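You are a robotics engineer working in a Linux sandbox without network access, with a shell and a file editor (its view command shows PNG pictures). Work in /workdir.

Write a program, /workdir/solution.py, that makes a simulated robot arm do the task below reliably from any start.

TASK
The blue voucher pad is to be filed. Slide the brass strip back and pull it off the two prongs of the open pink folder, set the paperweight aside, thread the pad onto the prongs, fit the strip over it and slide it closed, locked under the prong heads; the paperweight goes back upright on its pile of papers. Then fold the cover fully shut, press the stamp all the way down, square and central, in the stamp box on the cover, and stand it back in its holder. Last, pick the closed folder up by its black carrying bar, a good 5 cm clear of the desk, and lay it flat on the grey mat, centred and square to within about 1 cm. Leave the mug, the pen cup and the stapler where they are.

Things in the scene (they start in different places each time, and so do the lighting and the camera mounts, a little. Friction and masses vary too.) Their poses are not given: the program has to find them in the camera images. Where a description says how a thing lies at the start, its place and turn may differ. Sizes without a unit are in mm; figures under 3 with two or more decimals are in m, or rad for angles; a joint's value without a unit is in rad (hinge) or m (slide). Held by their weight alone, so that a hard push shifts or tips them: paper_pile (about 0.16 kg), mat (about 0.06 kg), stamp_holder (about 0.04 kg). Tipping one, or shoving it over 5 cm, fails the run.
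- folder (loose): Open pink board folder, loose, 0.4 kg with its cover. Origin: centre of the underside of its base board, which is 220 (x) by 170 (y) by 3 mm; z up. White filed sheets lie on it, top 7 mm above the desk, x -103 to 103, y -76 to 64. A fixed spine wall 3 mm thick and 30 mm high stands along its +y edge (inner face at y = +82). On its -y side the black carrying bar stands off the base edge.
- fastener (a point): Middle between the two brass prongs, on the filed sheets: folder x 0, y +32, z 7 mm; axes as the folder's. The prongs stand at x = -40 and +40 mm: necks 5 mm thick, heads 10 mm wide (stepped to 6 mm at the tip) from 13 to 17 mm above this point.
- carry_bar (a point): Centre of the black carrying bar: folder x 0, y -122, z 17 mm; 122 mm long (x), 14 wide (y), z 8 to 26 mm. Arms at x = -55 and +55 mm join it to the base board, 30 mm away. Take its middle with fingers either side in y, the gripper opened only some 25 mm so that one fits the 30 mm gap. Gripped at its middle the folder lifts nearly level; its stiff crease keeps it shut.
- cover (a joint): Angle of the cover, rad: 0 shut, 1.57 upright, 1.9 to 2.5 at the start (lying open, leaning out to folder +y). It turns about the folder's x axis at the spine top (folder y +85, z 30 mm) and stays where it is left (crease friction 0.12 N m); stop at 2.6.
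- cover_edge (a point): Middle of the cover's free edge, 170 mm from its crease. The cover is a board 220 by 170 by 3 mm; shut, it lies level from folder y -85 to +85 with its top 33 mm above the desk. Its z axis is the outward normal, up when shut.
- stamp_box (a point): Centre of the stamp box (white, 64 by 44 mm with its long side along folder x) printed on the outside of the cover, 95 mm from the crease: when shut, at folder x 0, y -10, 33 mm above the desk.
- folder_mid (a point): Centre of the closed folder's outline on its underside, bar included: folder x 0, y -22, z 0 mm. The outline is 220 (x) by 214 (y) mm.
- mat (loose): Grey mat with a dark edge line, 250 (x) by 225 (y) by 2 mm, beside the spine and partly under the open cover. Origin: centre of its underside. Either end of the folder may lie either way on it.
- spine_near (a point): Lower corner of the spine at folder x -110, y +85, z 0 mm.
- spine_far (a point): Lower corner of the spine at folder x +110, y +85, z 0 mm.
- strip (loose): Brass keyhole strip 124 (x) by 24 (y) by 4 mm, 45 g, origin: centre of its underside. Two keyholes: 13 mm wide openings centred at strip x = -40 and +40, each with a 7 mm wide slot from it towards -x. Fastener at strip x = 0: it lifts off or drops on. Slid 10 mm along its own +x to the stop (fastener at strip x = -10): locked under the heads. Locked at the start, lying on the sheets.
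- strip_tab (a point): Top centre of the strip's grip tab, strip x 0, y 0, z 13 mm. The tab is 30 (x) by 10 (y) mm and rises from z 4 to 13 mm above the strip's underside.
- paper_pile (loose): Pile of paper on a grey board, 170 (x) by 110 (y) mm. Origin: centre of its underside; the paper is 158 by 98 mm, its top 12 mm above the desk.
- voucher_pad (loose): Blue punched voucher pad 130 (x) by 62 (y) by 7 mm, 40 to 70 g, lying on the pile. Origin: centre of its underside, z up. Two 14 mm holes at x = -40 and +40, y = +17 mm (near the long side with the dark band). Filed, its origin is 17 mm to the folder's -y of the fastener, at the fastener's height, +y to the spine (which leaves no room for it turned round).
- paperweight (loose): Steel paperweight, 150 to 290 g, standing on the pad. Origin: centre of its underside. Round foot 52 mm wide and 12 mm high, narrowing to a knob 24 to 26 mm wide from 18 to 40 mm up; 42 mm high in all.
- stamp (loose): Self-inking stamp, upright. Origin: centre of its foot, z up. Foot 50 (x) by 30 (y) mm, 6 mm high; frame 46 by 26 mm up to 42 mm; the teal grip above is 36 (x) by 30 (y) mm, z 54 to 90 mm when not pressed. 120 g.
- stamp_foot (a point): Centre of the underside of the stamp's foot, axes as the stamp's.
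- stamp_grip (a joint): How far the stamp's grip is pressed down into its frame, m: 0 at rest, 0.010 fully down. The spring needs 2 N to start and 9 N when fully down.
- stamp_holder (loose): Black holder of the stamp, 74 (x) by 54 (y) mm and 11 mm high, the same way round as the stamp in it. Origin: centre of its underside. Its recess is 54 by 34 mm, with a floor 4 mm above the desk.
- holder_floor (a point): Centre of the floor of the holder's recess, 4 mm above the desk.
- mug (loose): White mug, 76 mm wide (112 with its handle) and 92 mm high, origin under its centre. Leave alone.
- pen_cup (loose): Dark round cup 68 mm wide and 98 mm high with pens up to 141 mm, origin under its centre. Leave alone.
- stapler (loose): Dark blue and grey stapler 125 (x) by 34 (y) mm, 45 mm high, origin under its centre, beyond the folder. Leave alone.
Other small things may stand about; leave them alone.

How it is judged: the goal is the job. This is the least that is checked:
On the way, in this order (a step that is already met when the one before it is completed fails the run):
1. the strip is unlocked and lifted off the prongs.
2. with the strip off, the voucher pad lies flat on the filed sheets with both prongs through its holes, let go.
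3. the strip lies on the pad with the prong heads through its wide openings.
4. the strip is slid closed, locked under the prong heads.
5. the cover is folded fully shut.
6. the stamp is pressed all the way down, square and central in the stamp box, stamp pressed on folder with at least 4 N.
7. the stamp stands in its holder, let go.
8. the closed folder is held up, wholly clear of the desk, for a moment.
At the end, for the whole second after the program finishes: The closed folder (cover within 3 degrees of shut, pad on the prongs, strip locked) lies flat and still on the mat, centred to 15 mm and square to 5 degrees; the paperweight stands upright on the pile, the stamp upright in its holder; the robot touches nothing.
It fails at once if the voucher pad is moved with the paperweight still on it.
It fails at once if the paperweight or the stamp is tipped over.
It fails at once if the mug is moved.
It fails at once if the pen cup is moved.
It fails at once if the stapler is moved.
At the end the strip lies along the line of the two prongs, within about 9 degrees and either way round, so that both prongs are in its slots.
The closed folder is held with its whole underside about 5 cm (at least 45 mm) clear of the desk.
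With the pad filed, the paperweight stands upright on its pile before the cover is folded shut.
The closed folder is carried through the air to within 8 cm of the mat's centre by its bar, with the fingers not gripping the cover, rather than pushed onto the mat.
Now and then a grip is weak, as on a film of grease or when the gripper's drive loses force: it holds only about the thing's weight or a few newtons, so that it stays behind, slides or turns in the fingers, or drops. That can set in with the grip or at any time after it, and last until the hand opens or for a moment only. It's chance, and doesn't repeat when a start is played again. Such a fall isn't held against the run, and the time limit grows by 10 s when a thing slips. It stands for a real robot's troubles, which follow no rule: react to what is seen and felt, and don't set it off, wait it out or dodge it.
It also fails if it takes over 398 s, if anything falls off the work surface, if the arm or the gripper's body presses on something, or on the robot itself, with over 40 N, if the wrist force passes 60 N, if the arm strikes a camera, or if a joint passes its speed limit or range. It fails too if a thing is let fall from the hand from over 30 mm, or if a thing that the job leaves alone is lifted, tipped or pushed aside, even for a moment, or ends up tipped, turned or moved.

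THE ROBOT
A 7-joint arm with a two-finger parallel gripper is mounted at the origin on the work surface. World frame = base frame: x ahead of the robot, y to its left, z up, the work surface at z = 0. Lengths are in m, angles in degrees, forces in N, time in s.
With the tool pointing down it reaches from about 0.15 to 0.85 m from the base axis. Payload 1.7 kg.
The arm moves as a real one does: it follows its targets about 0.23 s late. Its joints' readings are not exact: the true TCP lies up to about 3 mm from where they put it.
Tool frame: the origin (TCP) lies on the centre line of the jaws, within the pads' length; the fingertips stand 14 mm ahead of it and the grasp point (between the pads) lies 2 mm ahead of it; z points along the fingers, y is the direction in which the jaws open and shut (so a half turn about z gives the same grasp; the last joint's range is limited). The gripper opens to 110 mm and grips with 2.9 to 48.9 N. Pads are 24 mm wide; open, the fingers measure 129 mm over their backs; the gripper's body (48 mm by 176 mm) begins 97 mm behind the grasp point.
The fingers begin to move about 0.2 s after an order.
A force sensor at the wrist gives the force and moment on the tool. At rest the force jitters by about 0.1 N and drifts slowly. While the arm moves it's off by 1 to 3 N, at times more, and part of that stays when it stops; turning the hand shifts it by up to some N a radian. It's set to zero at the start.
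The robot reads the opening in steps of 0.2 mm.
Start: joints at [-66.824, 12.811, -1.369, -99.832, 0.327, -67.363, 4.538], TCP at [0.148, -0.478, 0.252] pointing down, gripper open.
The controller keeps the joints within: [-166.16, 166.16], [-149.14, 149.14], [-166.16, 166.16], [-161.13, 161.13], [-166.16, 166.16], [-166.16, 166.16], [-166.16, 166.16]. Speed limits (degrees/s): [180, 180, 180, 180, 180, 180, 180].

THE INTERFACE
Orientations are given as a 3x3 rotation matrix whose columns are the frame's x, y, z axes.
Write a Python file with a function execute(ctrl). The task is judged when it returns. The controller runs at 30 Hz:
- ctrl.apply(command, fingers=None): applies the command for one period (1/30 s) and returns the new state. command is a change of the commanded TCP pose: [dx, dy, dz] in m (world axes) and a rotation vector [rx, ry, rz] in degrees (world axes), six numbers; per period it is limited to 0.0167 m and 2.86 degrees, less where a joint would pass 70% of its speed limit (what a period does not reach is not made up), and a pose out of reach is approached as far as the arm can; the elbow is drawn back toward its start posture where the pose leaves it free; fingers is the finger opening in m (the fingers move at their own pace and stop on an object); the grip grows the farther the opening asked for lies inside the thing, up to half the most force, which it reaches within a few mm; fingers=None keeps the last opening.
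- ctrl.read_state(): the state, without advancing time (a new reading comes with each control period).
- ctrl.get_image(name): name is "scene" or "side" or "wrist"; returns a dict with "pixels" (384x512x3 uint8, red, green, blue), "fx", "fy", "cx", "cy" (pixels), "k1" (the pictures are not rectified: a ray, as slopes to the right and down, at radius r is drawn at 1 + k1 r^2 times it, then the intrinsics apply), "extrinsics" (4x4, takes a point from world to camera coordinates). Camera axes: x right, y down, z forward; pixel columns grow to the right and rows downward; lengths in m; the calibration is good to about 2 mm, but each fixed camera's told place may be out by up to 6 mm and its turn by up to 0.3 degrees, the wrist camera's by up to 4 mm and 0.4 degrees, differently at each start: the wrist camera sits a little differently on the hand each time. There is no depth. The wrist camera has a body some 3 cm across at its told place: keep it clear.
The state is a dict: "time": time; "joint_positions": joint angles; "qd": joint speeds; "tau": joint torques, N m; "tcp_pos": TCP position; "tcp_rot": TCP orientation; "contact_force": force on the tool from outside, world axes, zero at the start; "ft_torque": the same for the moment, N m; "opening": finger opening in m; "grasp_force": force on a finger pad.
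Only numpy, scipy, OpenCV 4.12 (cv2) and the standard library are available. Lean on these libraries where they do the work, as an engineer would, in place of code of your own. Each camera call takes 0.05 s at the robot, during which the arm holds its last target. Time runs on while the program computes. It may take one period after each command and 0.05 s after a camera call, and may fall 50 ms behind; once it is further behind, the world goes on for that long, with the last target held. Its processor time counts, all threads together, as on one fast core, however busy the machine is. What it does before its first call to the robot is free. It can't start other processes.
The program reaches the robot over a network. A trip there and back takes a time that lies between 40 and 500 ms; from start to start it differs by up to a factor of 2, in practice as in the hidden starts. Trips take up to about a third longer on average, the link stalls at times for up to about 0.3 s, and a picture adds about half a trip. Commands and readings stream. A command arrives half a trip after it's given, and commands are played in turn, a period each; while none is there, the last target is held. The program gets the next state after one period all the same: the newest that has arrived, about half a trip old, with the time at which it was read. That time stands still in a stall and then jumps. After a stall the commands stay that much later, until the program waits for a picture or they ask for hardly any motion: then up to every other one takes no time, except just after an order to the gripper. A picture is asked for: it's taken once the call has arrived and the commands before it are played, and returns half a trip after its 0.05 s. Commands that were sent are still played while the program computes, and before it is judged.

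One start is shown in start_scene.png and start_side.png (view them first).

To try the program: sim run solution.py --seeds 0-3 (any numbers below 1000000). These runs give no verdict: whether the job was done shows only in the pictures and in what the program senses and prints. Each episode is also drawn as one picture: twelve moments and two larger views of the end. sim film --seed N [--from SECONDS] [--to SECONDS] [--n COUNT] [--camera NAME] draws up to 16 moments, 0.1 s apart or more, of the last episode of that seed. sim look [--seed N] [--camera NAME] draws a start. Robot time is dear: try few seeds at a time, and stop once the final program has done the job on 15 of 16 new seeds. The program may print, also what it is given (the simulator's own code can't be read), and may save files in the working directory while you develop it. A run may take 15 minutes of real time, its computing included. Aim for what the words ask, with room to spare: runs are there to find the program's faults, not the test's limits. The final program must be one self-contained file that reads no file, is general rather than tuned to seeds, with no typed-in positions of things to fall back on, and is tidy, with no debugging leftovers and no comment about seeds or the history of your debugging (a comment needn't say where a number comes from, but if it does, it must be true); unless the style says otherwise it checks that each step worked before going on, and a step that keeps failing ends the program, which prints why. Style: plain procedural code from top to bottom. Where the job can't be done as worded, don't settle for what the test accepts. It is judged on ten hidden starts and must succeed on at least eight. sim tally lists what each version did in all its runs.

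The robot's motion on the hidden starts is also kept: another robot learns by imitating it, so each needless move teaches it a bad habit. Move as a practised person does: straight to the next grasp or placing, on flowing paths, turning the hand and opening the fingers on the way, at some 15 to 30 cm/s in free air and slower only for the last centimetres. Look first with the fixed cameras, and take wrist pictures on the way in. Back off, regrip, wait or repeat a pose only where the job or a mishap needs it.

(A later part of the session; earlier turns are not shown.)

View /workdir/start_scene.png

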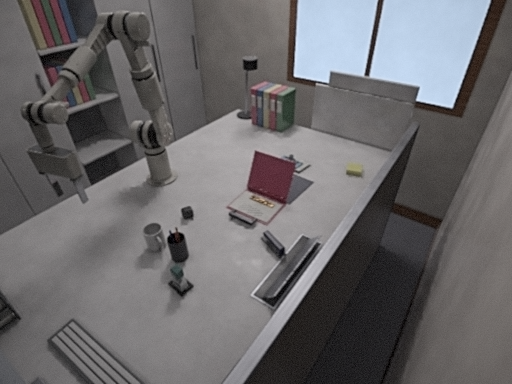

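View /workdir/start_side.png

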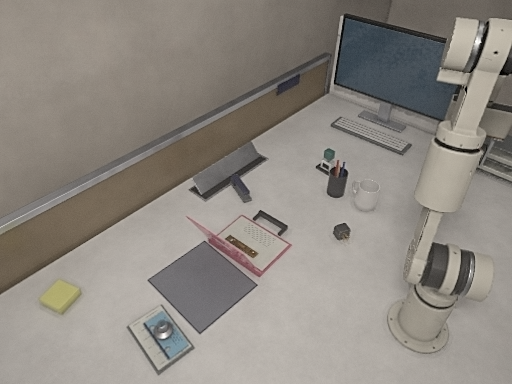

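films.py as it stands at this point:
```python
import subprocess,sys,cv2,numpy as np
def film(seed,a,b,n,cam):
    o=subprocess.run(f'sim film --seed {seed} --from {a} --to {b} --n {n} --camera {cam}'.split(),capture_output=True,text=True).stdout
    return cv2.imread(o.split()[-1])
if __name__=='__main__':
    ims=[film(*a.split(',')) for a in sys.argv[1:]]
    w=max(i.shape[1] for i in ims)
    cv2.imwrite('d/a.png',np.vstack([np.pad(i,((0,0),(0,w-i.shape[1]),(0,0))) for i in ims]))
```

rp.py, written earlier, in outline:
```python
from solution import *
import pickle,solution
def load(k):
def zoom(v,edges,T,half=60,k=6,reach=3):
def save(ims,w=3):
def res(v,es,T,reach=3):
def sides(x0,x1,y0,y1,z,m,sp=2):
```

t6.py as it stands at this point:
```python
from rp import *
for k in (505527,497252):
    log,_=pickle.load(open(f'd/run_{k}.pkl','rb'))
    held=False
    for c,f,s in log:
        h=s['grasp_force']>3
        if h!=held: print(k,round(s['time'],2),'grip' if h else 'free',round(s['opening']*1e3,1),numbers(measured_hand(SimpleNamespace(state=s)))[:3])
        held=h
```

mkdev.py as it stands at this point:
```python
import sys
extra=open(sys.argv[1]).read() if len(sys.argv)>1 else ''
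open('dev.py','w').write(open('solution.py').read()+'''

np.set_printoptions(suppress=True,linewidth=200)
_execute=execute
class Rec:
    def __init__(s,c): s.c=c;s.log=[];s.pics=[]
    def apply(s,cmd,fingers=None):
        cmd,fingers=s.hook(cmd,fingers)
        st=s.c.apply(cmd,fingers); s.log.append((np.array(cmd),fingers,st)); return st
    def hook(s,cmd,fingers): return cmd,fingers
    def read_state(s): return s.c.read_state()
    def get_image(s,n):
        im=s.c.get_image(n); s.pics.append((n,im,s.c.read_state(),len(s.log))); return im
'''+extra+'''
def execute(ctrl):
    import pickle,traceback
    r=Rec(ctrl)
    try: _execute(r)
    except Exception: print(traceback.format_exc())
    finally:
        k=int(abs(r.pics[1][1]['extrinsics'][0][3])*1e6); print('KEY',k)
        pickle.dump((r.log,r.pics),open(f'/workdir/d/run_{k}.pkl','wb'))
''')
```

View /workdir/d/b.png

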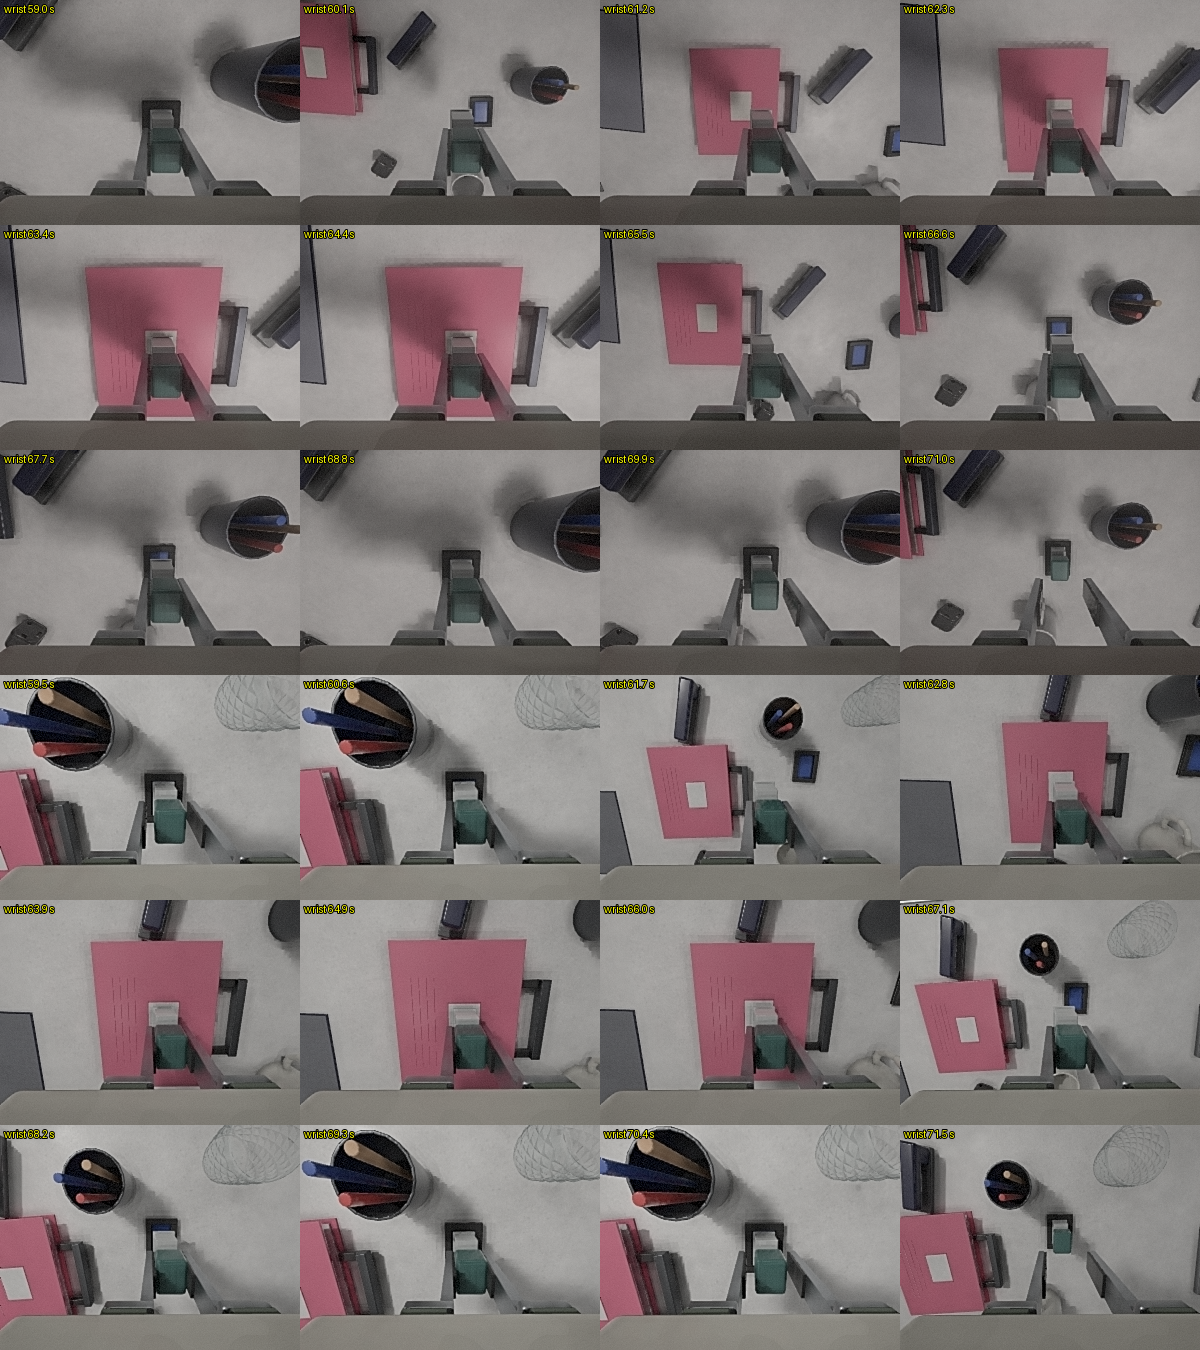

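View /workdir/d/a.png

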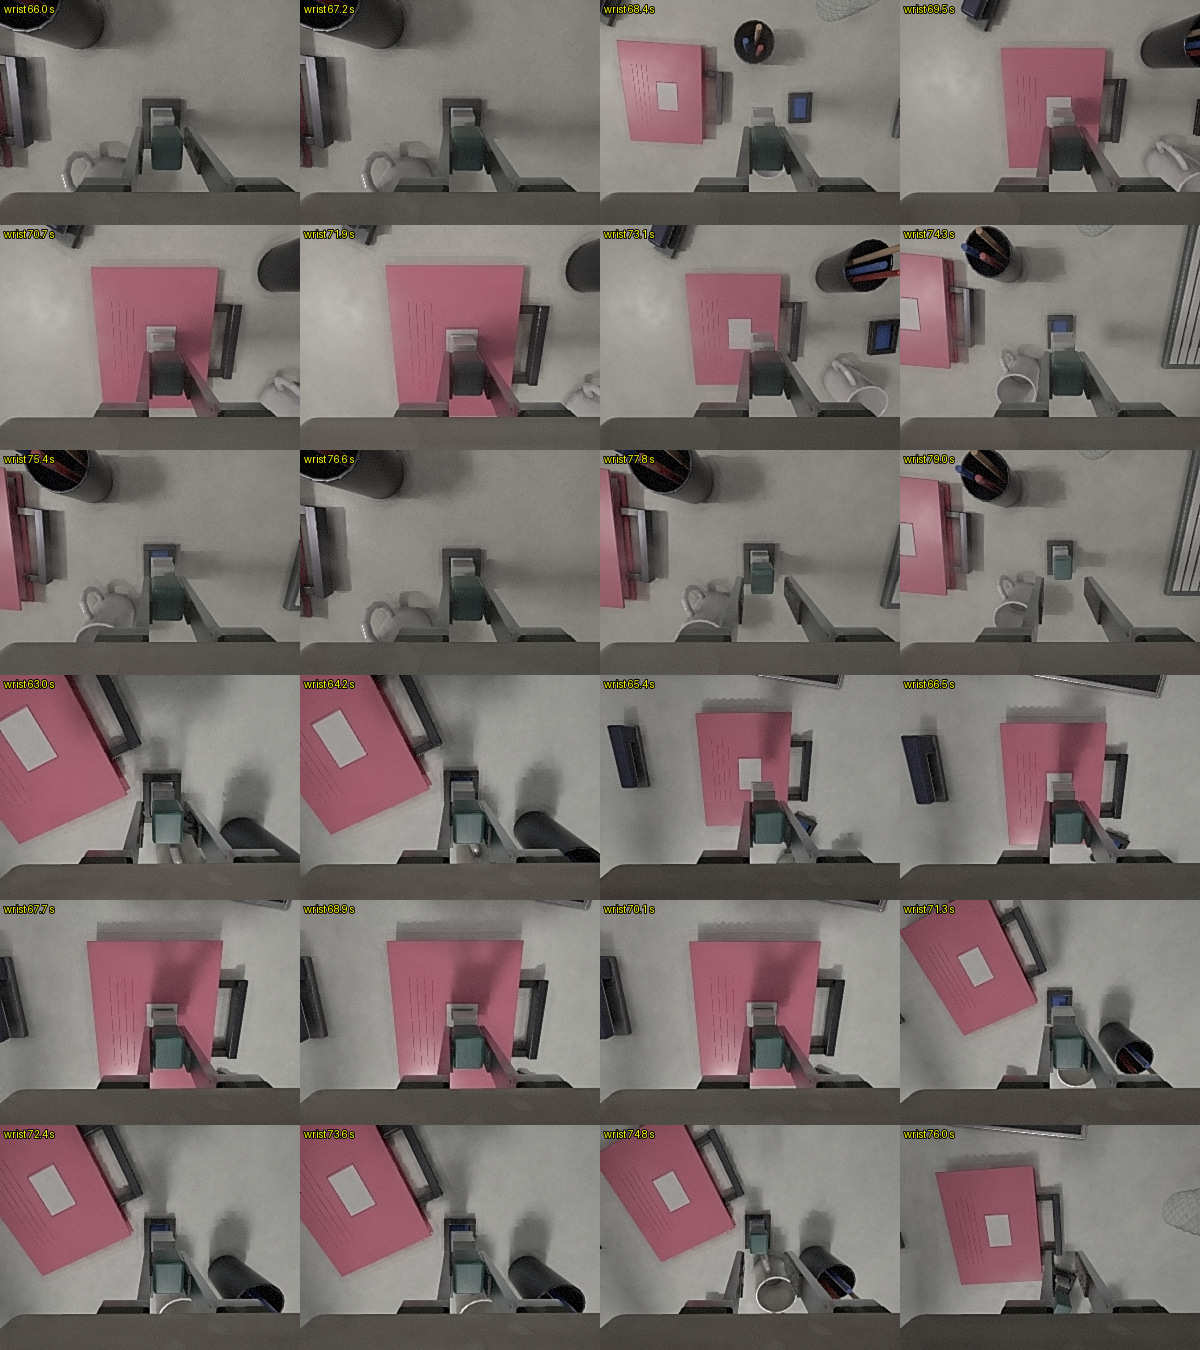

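```bash
cd /workdir && python3 films.py 104,7,22,16,wrist 105,7,22,16,wrist && cp d/a.png d/b.png && python3 films.py 106,8,24,16,wrist 107,7,23,16,wrist
```

View /workdir/d/b.png

View /workdir/d/a.png

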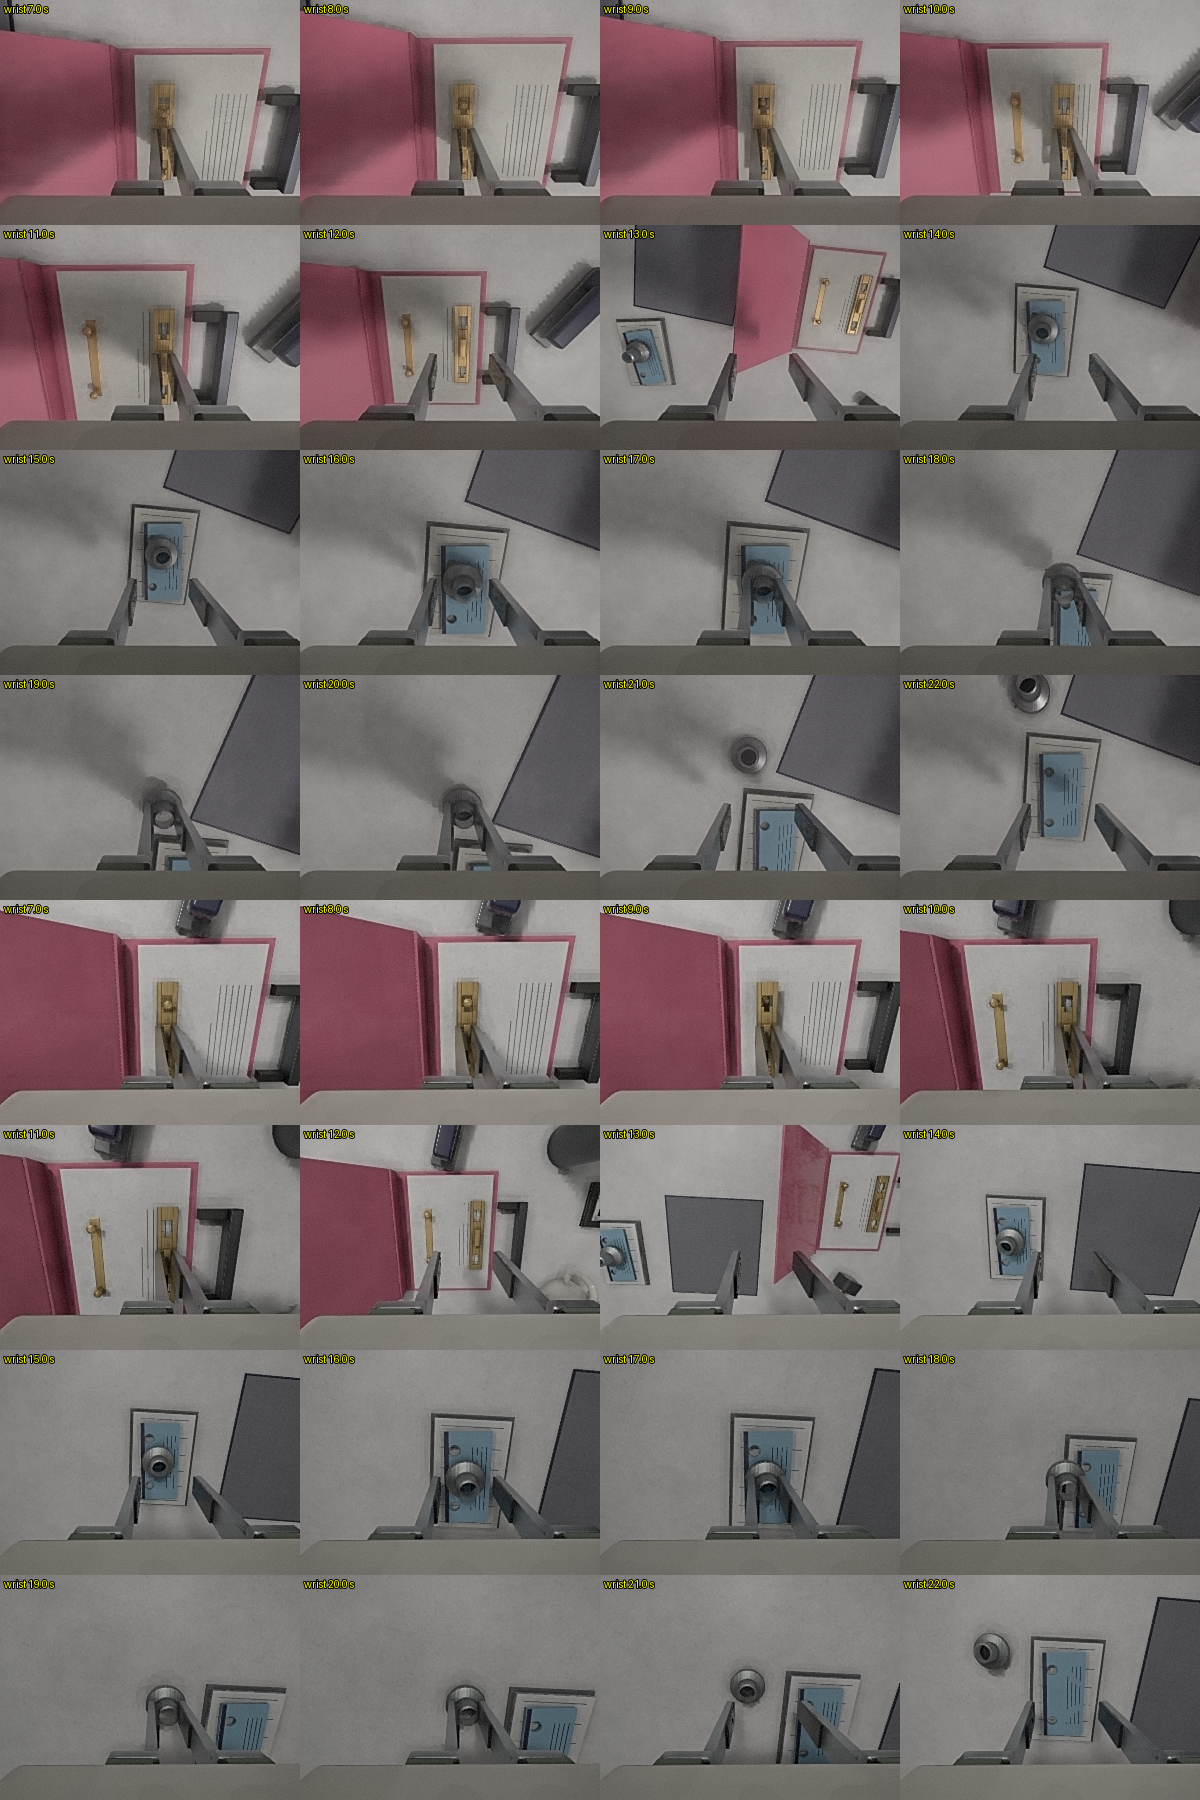

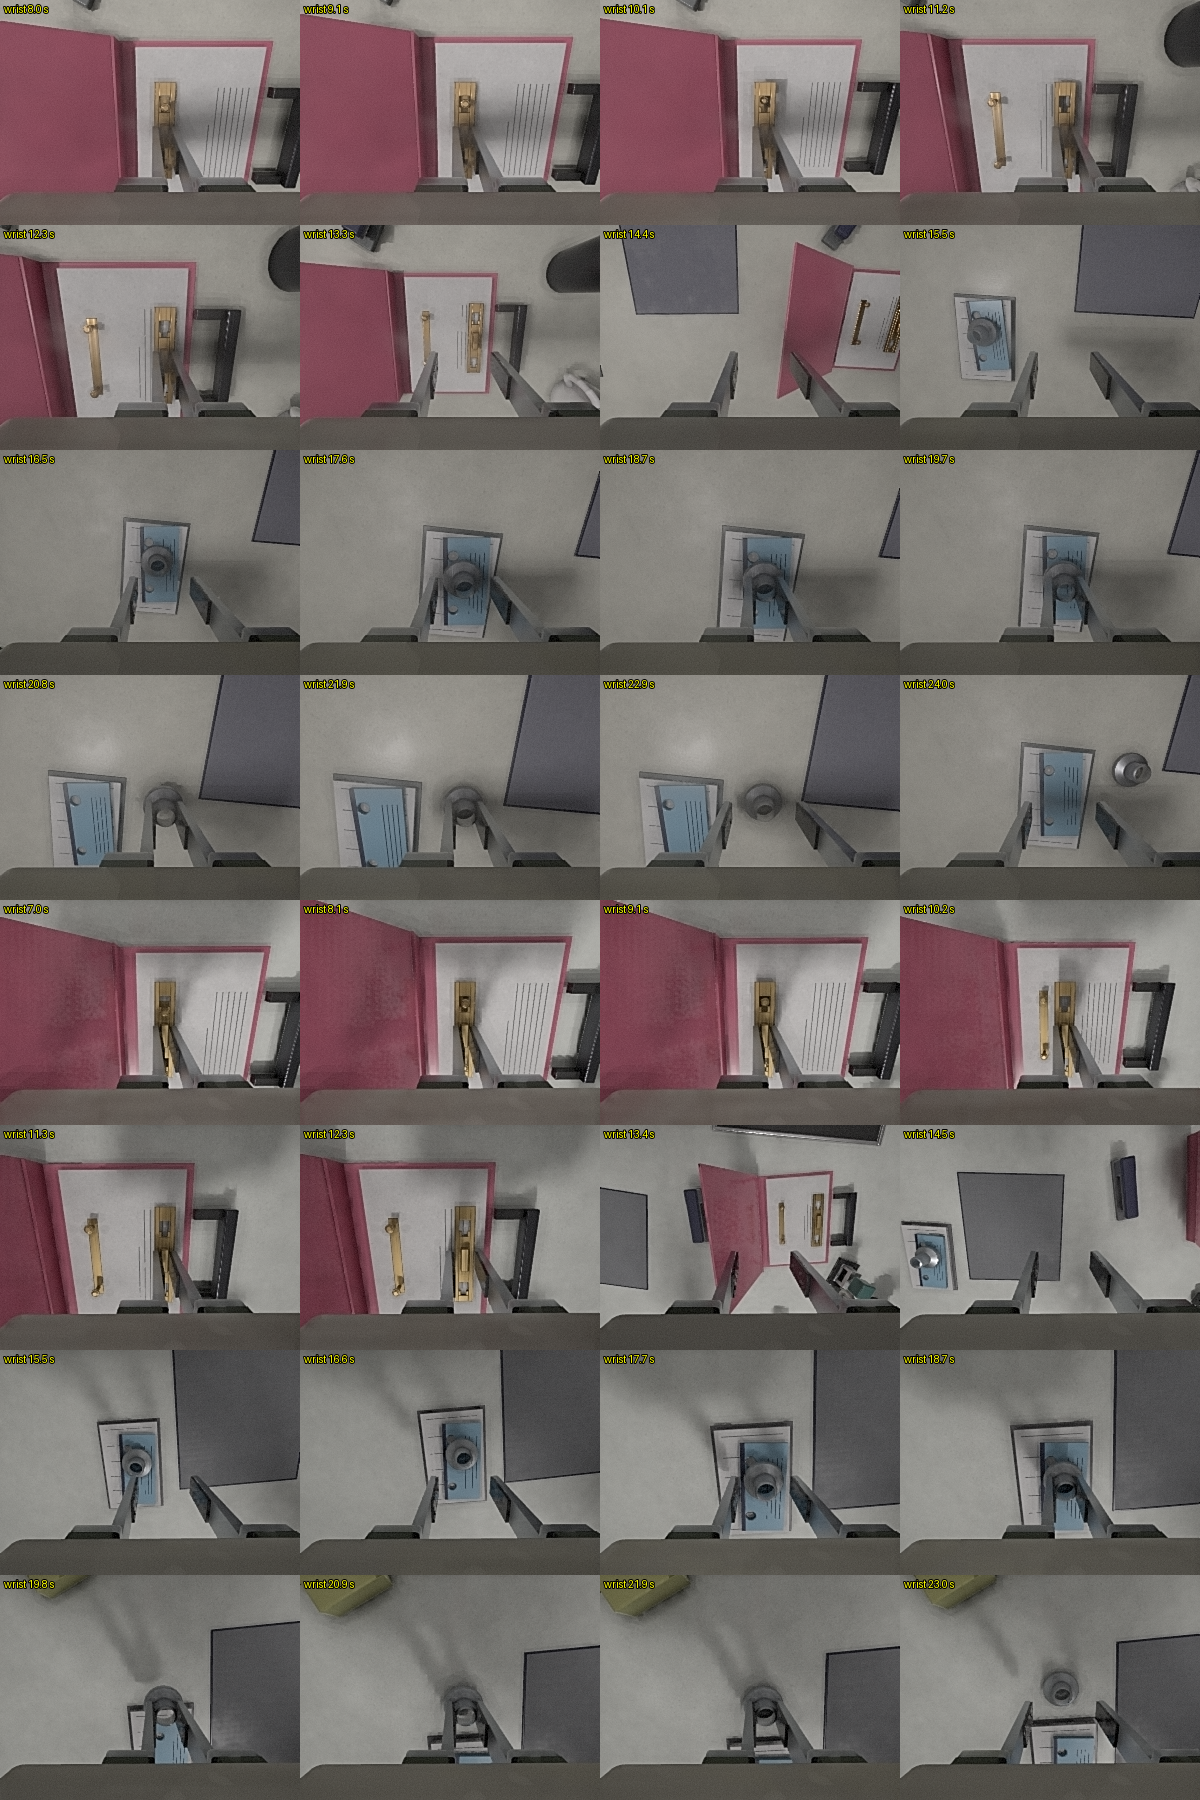

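```bash
cd /workdir && python3 films.py 104,24,54,16,wrist 105,24,54,16,wrist && cp d/a.png d/b.png && python3 films.py 106,27,60,16,wrist 107,26,58,16,wrist
```

View /workdir/d/b.png

View /workdir/d/a.png

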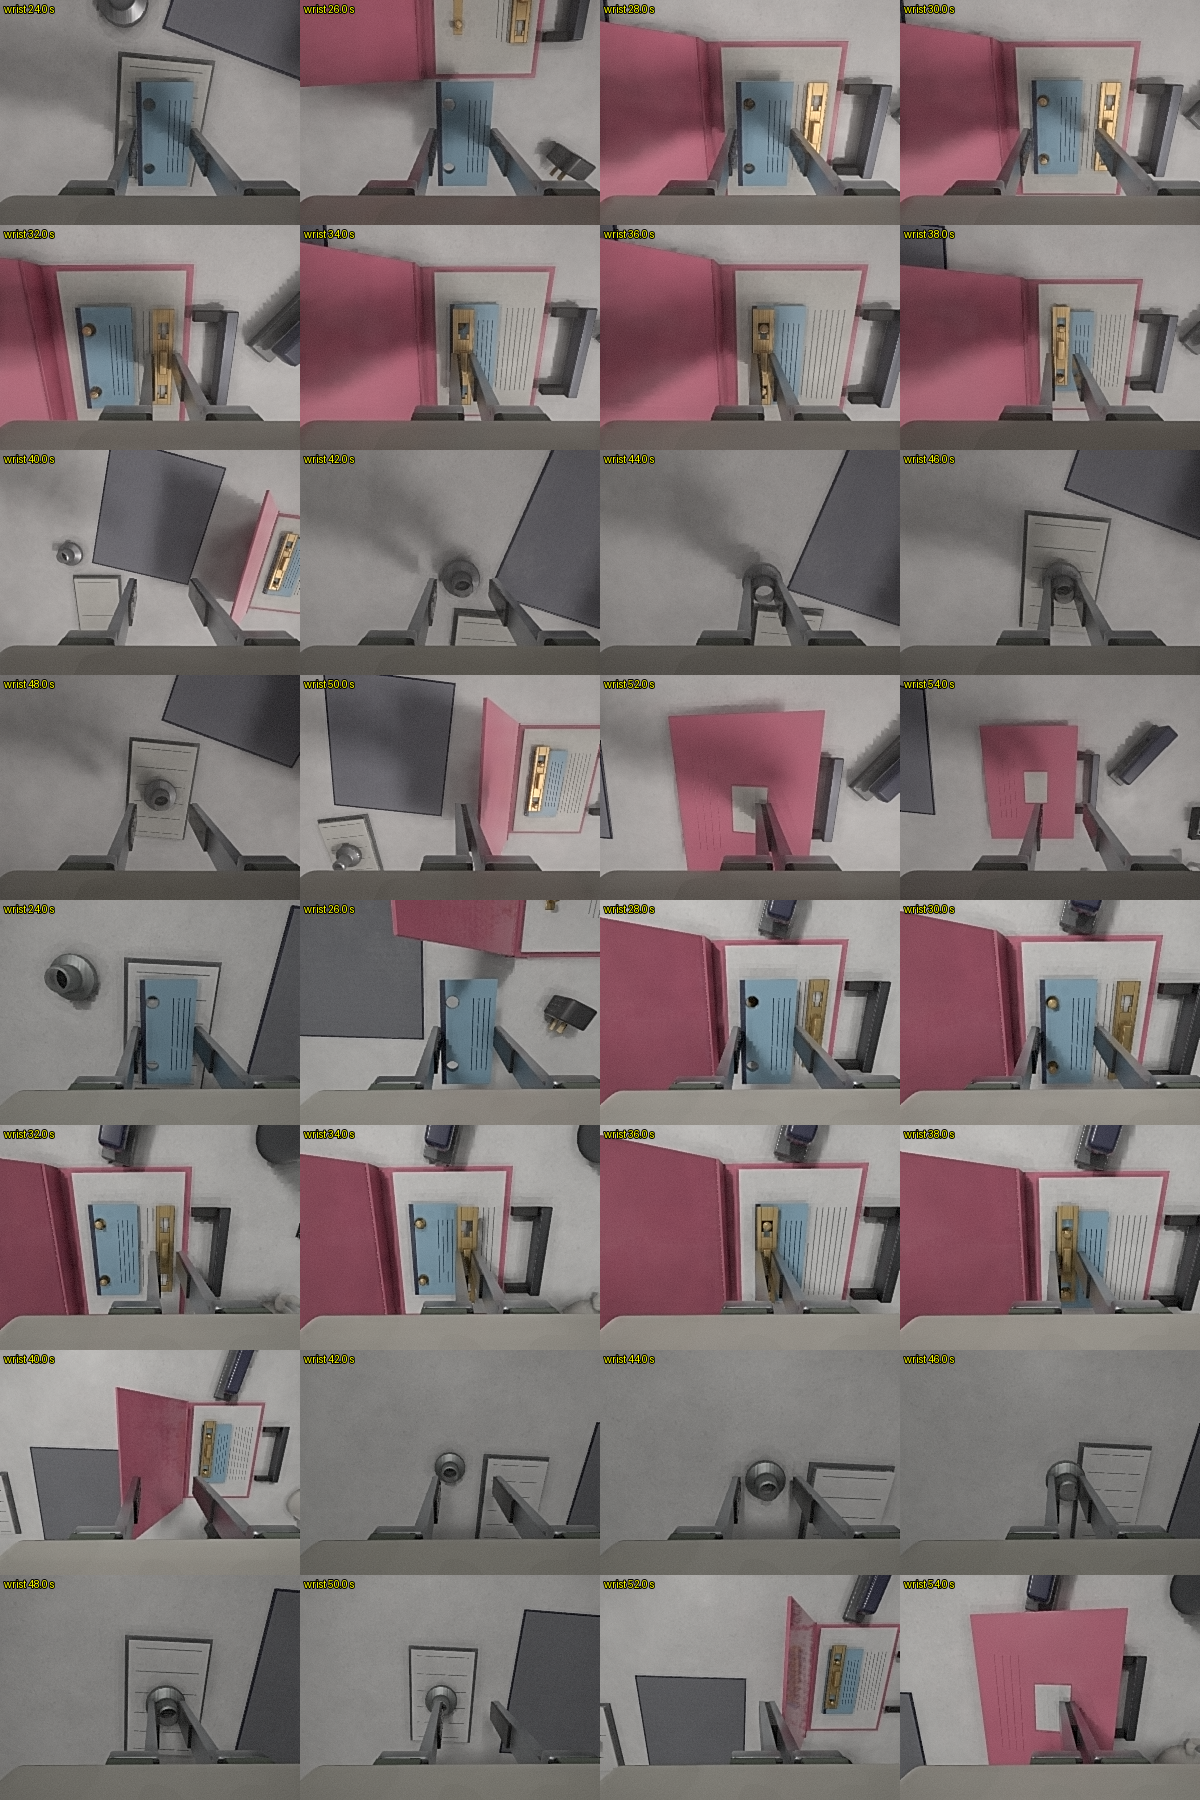

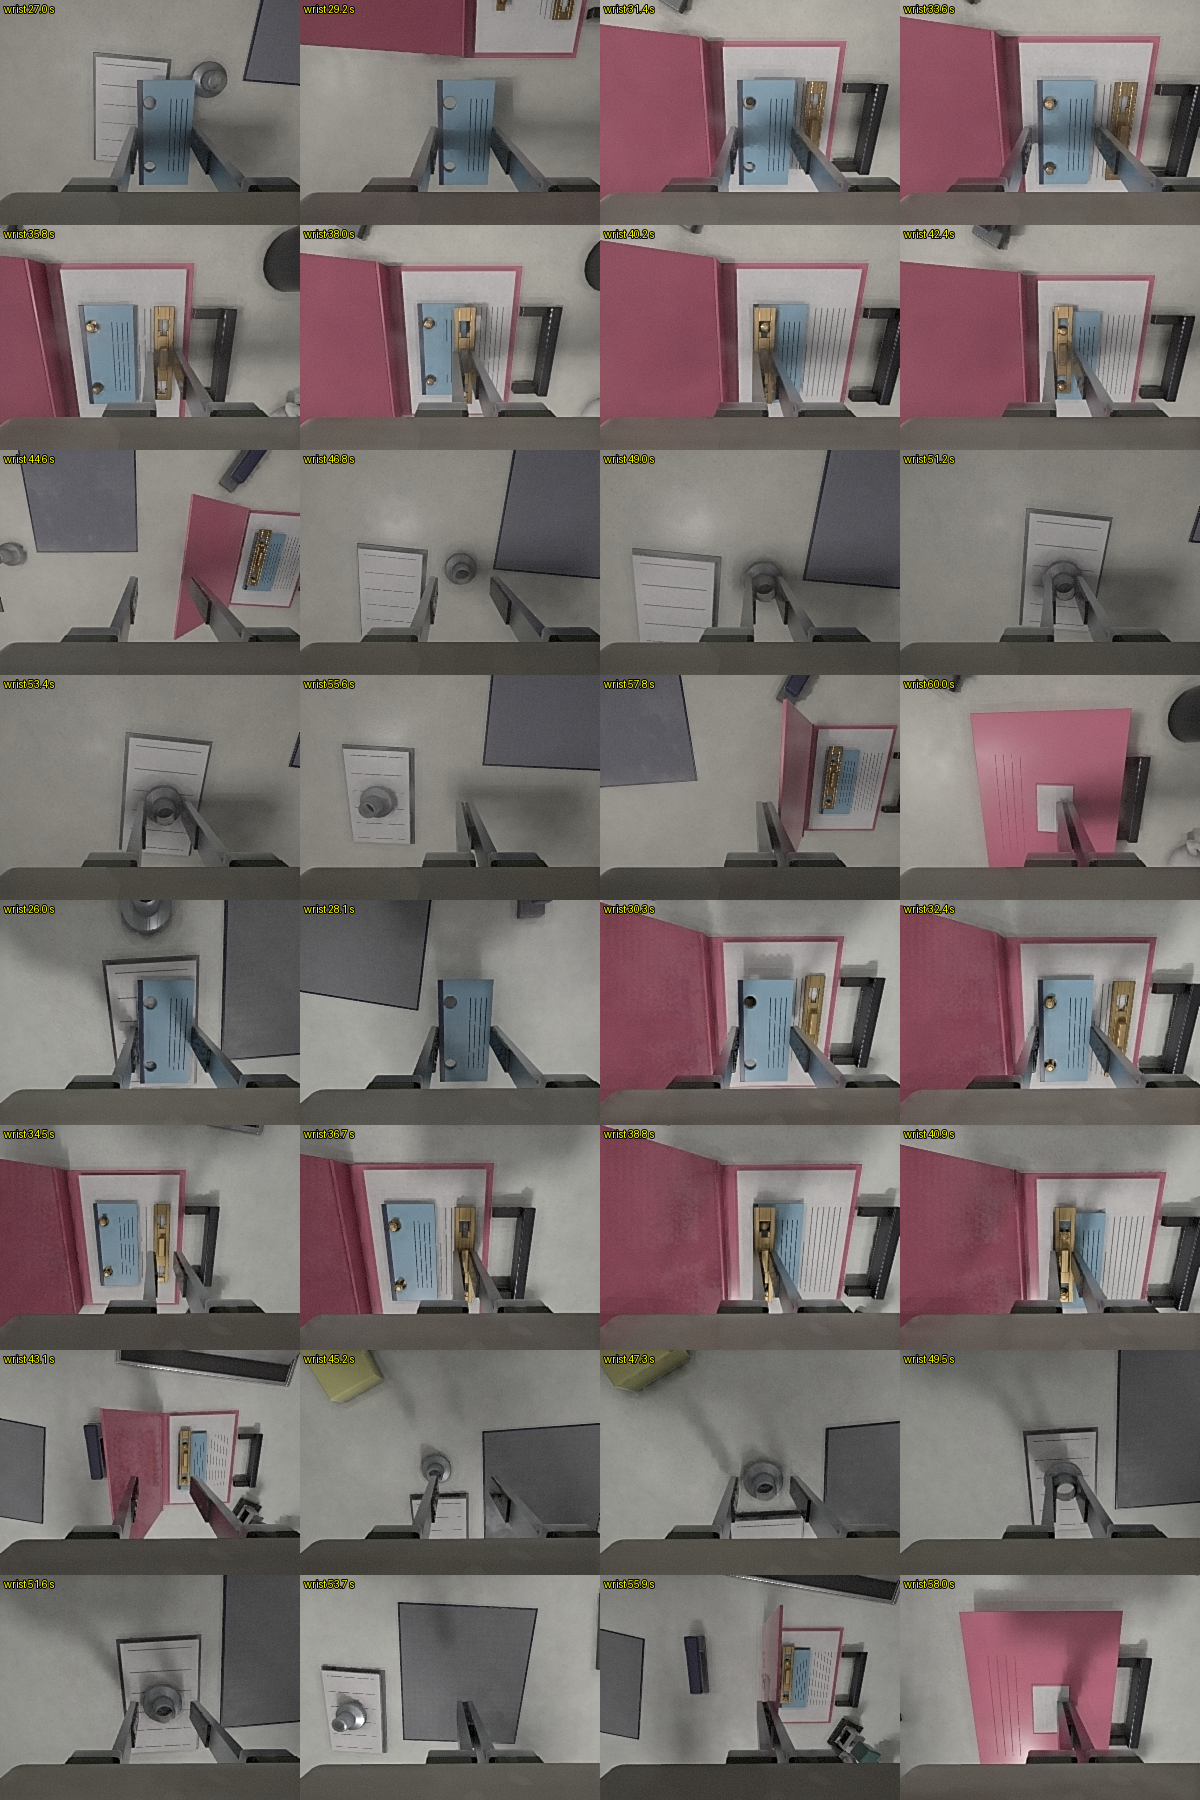

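```bash
cd /workdir && cat > t6.py <<'EOF'
from rp import *
for k in (520430,476334,531136,504641):
    log,_=pickle.load(open(f'd/run_{k}.pkl','rb'))
    held=False;out=[]
    for c,f,s in log:
        h=s['grasp_force']>3
        if h!=held: out.append(f"{s['time']:.1f}{'G' if h else 'f'} w{s['opening']*1e3:.0f} z{numbers(measured_hand(SimpleNamespace(state=s)))[2]:.0f}")
        held=h
    print(k,' | '.join(out))
for k,(a,b) in ((505527,(88.5,94)),):
    log,_=pickle.load(open(f'd/run_{k}.pkl','rb'))
    dump(log,a,b,3,np.eye(4))
EOF
python3 t6.py; python3 films.py 104,50.2,53.2,16,side
```

View /workdir/d/a.png

```text
520430 6.9G w10 z13 | 12.2f w12 z13 | 18.2G w25 z39 | 21.9f w25 z20 | 25.0G w76 z13 | 25.0f w76 z13 | 25.1G w75 z13 | 25.1f w73 z13 | 25.2G w62 z13 | 32.0f w64 z10 | 35.2G w10 z14 | 40.2f w11 z21 | 46.5G w25 z20 | 49.9f w26 z32 | 56.8G w0 z34 | 56.9f w1 z34 | 62.4G w30 z49 | 72.8f w30 z49 | 78.0G w14 z3 | 84.0f w17 z6
476334 7.0G w10 z13 | 12.4f w12 z13 | 17.7G w25 z39 | 21.5f w26 z20 | 24.8G w62 z13 | 31.1f w63 z10 | 34.1G w10 z13 | 39.0f w10 z20 | 45.0G w25 z20 | 48.5f w26 z32 | 54.2G w0 z34 | 54.6f w5 z34 | 60.3G w30 z48 | 72.4f w34 z48 | 78.0G w14 z3 | 83.8f w15 z5
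531136 7.5G w10 z13 | 12.9f w10 z13 | 18.6G w25 z39 | 22.4f w26 z20 | 25.9G w62 z13 | 32.9f w62 z10 | 36.2G w10 z14 | 41.2f w10 z20 | 47.4G w25 z20 | 51.0f w26 z32 | 57.4G w0 z34 | 57.6f w1 z34 | 63.4G w30 z49 | 74.3f w31 z48 | 80.2G w14 z3 | 86.7f w15 z6
504641 6.8G w10 z13 | 12.3f w10 z13 | 18.3G w25 z40 | 22.1f w25 z21 | 25.5G w62 z13 | 25.8f w62 z13 | 30.9G w62 z13 | 37.8f w63 z10 | 41.0G w10 z14 | 45.5f w10 z24 | 53.4G w10 z20 | 54.9f w16 z20 | 61.7G w25 z21 | 65.6f w26 z33 | 72.6G w0 z34 | 72.8f w1 z34 | 78.2G w30 z49 | 89.8f w33 z49 | 95.2G w14 z3 | 101.7f w15 z6
88.58 0.0 [477.73 256.85  76.13  15.83   0.    -0.04] [1.51 4.13 0.68] 5.1 0.0
88.68 0.0 [479.75 233.01  75.12  16.05   0.02  -0.06] [ 1.83  4.76 -0.16] 0.7 0.0
88.78 0.0 [481.52 214.41  75.44  16.18   0.04  -0.07] [0.96 3.98 0.15] 0.5 0.0
88.88 0.0 [483.54 201.99  77.22  16.3   -0.01  -0.04] [0.72 4.81 0.52] 0.5 0.0
88.97 0.0 [485.46 195.    79.44  16.42  -0.09  -0.01] [ 0.33  5.04 -0.23] 0.5 0.0
89.08 0.0 [487.17 186.98  82.65  16.51  -0.06  -0.  ] [ 0.62  5.03 -0.2 ] 0.5 0.0
89.17 0.0 [488.27 179.85  85.56  16.55   0.02  -0.01] [0.68 5.05 0.07] 0.5 0.0
89.28 0.0 [489.95 172.25  89.66  16.55   0.09  -0.02] [ 0.54  4.58 -0.33] 0.5 0.0
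89.38 0.0 [492.25 165.59  95.47  16.55   0.07   0.01] [ 0.64  6.66 -0.4 ] 0.5 0.4
89.48 0.0 [494.68 158.06 103.51  16.57   0.06   0.01] [ 0.2   5.78 -0.93] 0.5 0.4
89.58 0.0 [497.48 150.02 112.56  16.55   0.01   0.01] [ 0.09  5.38 -1.13] 0.5 0.4
89.67 0.0 [500.56 140.44 122.84  16.54  -0.02   0.  ] [ 0.34  5.58 -0.36] 0.5 0.4
89.78 0.0 [504.05 129.17 133.7   16.53  -0.04  -0.  ] [ 0.62  5.5  -0.75] 0.5 0.4
89.88 0.0 [507.3  118.13 143.03  16.52  -0.03  -0.01] [ 0.68  5.16 -0.35] 0.5 0.4
89.98 0.0 [510.73 106.47 151.58  16.52  -0.03  -0.01] [ 0.93  5.99 -0.93] 0.5 0.4
90.09 0.0 [514.64  93.3  159.9   16.52  -0.02  -0.01] [-0.13  4.97 -1.02] 0.5 0.4
90.15 0.0 [516.85  85.9  163.97  16.51  -0.02  -0.01] [ 0.1   4.9  -1.28] 0.5 0.4
90.28 0.0 [522.02  68.51 171.64  16.52  -0.02  -0.  ] [ 0.6   4.96 -0.32] 0.5 0.4
90.38 0.0 [526.15  54.97 175.84  16.51  -0.09  -0.01] [0.95 5.5  0.03] 0.5 0.4
90.47 0.0 [529.96  42.36 177.32  16.51  -0.14  -0.02] [0.38 6.1  0.1 ] 0.5 0.4
90.57 0.0 [533.62  29.63 176.15  16.51  -0.1   -0.02] [0.36 6.48 1.46] 0.5 0.5
90.68 0.0 [538.11  13.78 171.57  16.51  -0.03  -0.01] [0.77 5.26 1.17] 0.5 0.5
90.78 0.0 [541.93   0.66 165.7   16.51  -0.    -0.01] [0.76 6.13 2.13] 0.5 0.5
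90.88 0.0 [545.64 -11.8  158.51  16.51   0.01  -0.02] [1.   5.03 1.45] 0.5 0.4
90.98 0.0 [549.05 -23.67 150.    16.48   0.01  -0.03] [0.55 5.39 1.7 ] 0.5 0.4
91.06 0.0 [551.53 -32.28 142.96  16.43  -0.    -0.05] [0.24 5.01 0.79] 0.5 0.4
91.18 0.0 [555.85 -44.88 130.06  16.4   -0.07  -0.1 ] [0.4  5.22 1.58] 0.5 0.4
91.28 0.0 [558.44 -52.73 118.03  16.45  -0.09  -0.08] [0.4  4.68 2.1 ] 0.5 0.4
91.38 0.0 [560.18 -59.37 104.89  16.48  -0.05  -0.05] [0.69 4.46 1.94] 0.5 0.4
91.48 0.0 [561.56 -64.79  91.2   16.49  -0.02  -0.04] [1.22 5.13 1.3 ] 0.5 0.4
91.58 0.0 [562.5  -68.63  77.72  16.49   0.    -0.02] [1.53 3.86 1.52] 0.5 0.4
91.68 0.0 [562.92 -70.78  66.11  16.48   0.03   0.02] [0.83 4.19 0.84] 0.5 0.4
91.78 0.0 [563.13 -71.79  57.56  16.46   0.03   0.05] [0.82 3.83 0.96] 0.5 0.4
91.88 0.0 [563.41 -72.31  51.37  16.5    0.     0.03] [1.02 4.35 0.91] 0.5 0.3
91.98 0.0 [563.55 -72.5   46.34  16.55  -0.02   0.01] [0.9  4.4  1.07] 0.5 0.3
92.08 0.0 [563.62 -72.54  42.08  16.55  -0.03  -0.  ] [1.06 4.23 0.68] 0.5 0.3
92.17 None [563.58 -72.47  39.23  16.54  -0.03  -0.  ] [1.12 3.85 0.77] 0.5 0.3
92.28 None [563.55 -72.38  36.44  16.54  -0.03  -0.01] [1.11 3.97 0.99] 0.5 0.3
92.38 0.048 [563.51 -72.31  34.92  16.53  -0.02  -0.  ] [1.   4.32 0.88] 0.5 0.3
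92.47 0.048 [563.47 -72.22  34.11  16.53  -0.02  -0.  ] [0.64 4.31 2.24] 0.5 1.1
92.58 0.048 [563.49 -72.27  34.02  16.53  -0.01  -0.01] [-0.33  4.93  6.68] 0.5 3.2
92.67 0.048 [563.49 -72.28  33.94  16.52  -0.    -0.01] [-1.28  5.14  9.37] 0.5 4.5
92.78 0.048 [563.51 -72.31  33.9   16.52   0.    -0.01] [-1.35  5.19  8.67] 0.5 4.3
92.88 0.048 [563.42 -71.79  34.55  16.55   0.     0.04] [ 1.15  4.76 -0.27] 7.0 0.0
92.98 0.048 [561.3  -72.81  40.73  16.51   0.31   0.14] [ 0.46  5.36 -0.41] 23.1 0.0
93.08 0.048 [562.93 -75.75  55.7   16.53   0.25   0.11] [1.42 5.   0.34] 39.0 0.0
93.18 0.048 [565.28 -80.55  76.29  16.53   0.15   0.07] [1.61 4.36 0.06] 47.0 0.0
93.28 None [567.44 -86.02  97.44  16.51   0.08   0.04] [ 0.38  4.13 -0.25] 47.8 0.0
93.39 None [570.08 -92.78 122.5   16.47  -0.05  -0.02] [1.07 4.75 0.69] 48.0 0.0
93.97 0.048 [571.36 -99.94 150.05  16.54   0.04   0.02] [0.66 4.57 0.31] 48.0 0.0
```

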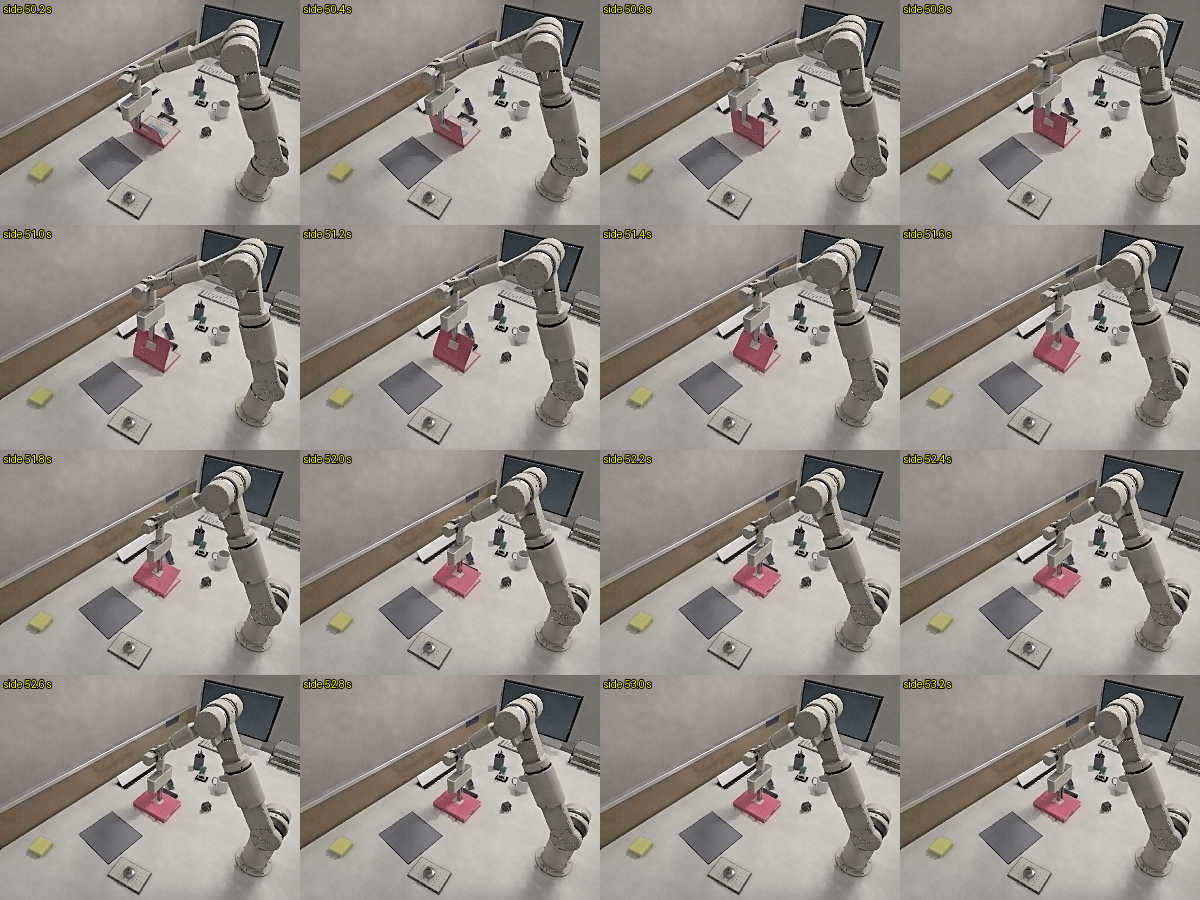

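```bash
cd /workdir && python3 mkdev.py && for s in 104 105 106 107; do cp dev.py dev_$s.py; echo "# $s" >> dev_$s.py; sim run dev_$s.py --seeds $s | grep -v ": done$" | grep -v printed; t=$(sim tally | tail -1); echo "$t"; echo "$t" | grep -qE "highest fall [1-9][0-9]" && break; done
```

```text
seed 104: ran (83.44 s, 1.18 s of it while the program computed)
  peaks (forces smoothed over 0.04 s; joint_speed as a share of its limit): {'wrist_N': 12.75, 'joint_speed': 0.23}
    the folder lies 1.6 mm and 0.4 degrees off the mat's centre and square
    KEY 509354
seed 104 drawn, picture: /workdir/pics/film_44_104.png
1 run
version 13, dev_104.py: 1 runs, on seeds 104; peak wrist force 13 N, highest fall 1 mm, largest shift of a thing to be left alone 0 mm
seed 105: ran (83.5 s, 1.17 s of it while the program computed)
  peaks (forces smoothed over 0.04 s; joint_speed as a share of its limit): {'wrist_N': 11.87, 'joint_speed': 0.28}
    the folder lies 0.7 mm and 0.7 degrees off the mat's centre and square
    KEY 487642
seed 105 drawn, picture: /workdir/pics/film_45_105.png
1 run
version 14, dev_105.py: 1 runs, on seeds 105; peak wrist force 12 N, highest fall 0 mm, largest shift of a thing to be left alone 0 mm
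seed 106: ran (91.35 s, 1.18 s of it while the program computed)
  peaks (forces smoothed over 0.04 s; joint_speed as a share of its limit): {'wrist_N': 27.32, 'joint_speed': 0.31}
    the folder lies 2.2 mm and 0.4 degrees off the mat's centre and square
    KEY 505964
seed 106 drawn, picture: /workdir/pics/film_46_106.png
1 run
version 15, dev_106.py: 1 runs, on seeds 106; peak wrist force 27 N, highest fall 5 mm, largest shift of a thing to be left alone 0 mm
seed 107: ran (88.47 s, 1.21 s of it while the program computed)
  peaks (forces smoothed over 0.04 s; joint_speed as a share of its limit): {'wrist_N': 17.14, 'joint_speed': 0.25}
    the folder lies 3.3 mm and 0.4 degrees off the mat's centre and square
    KEY 512652
seed 107 drawn, picture: /workdir/pics/film_47_107.png
1 run
version 16, dev_107.py: 1 runs, on seeds 107; peak wrist force 17 N, highest fall 30 mm, largest shift of a thing to be left alone 0 mm
```

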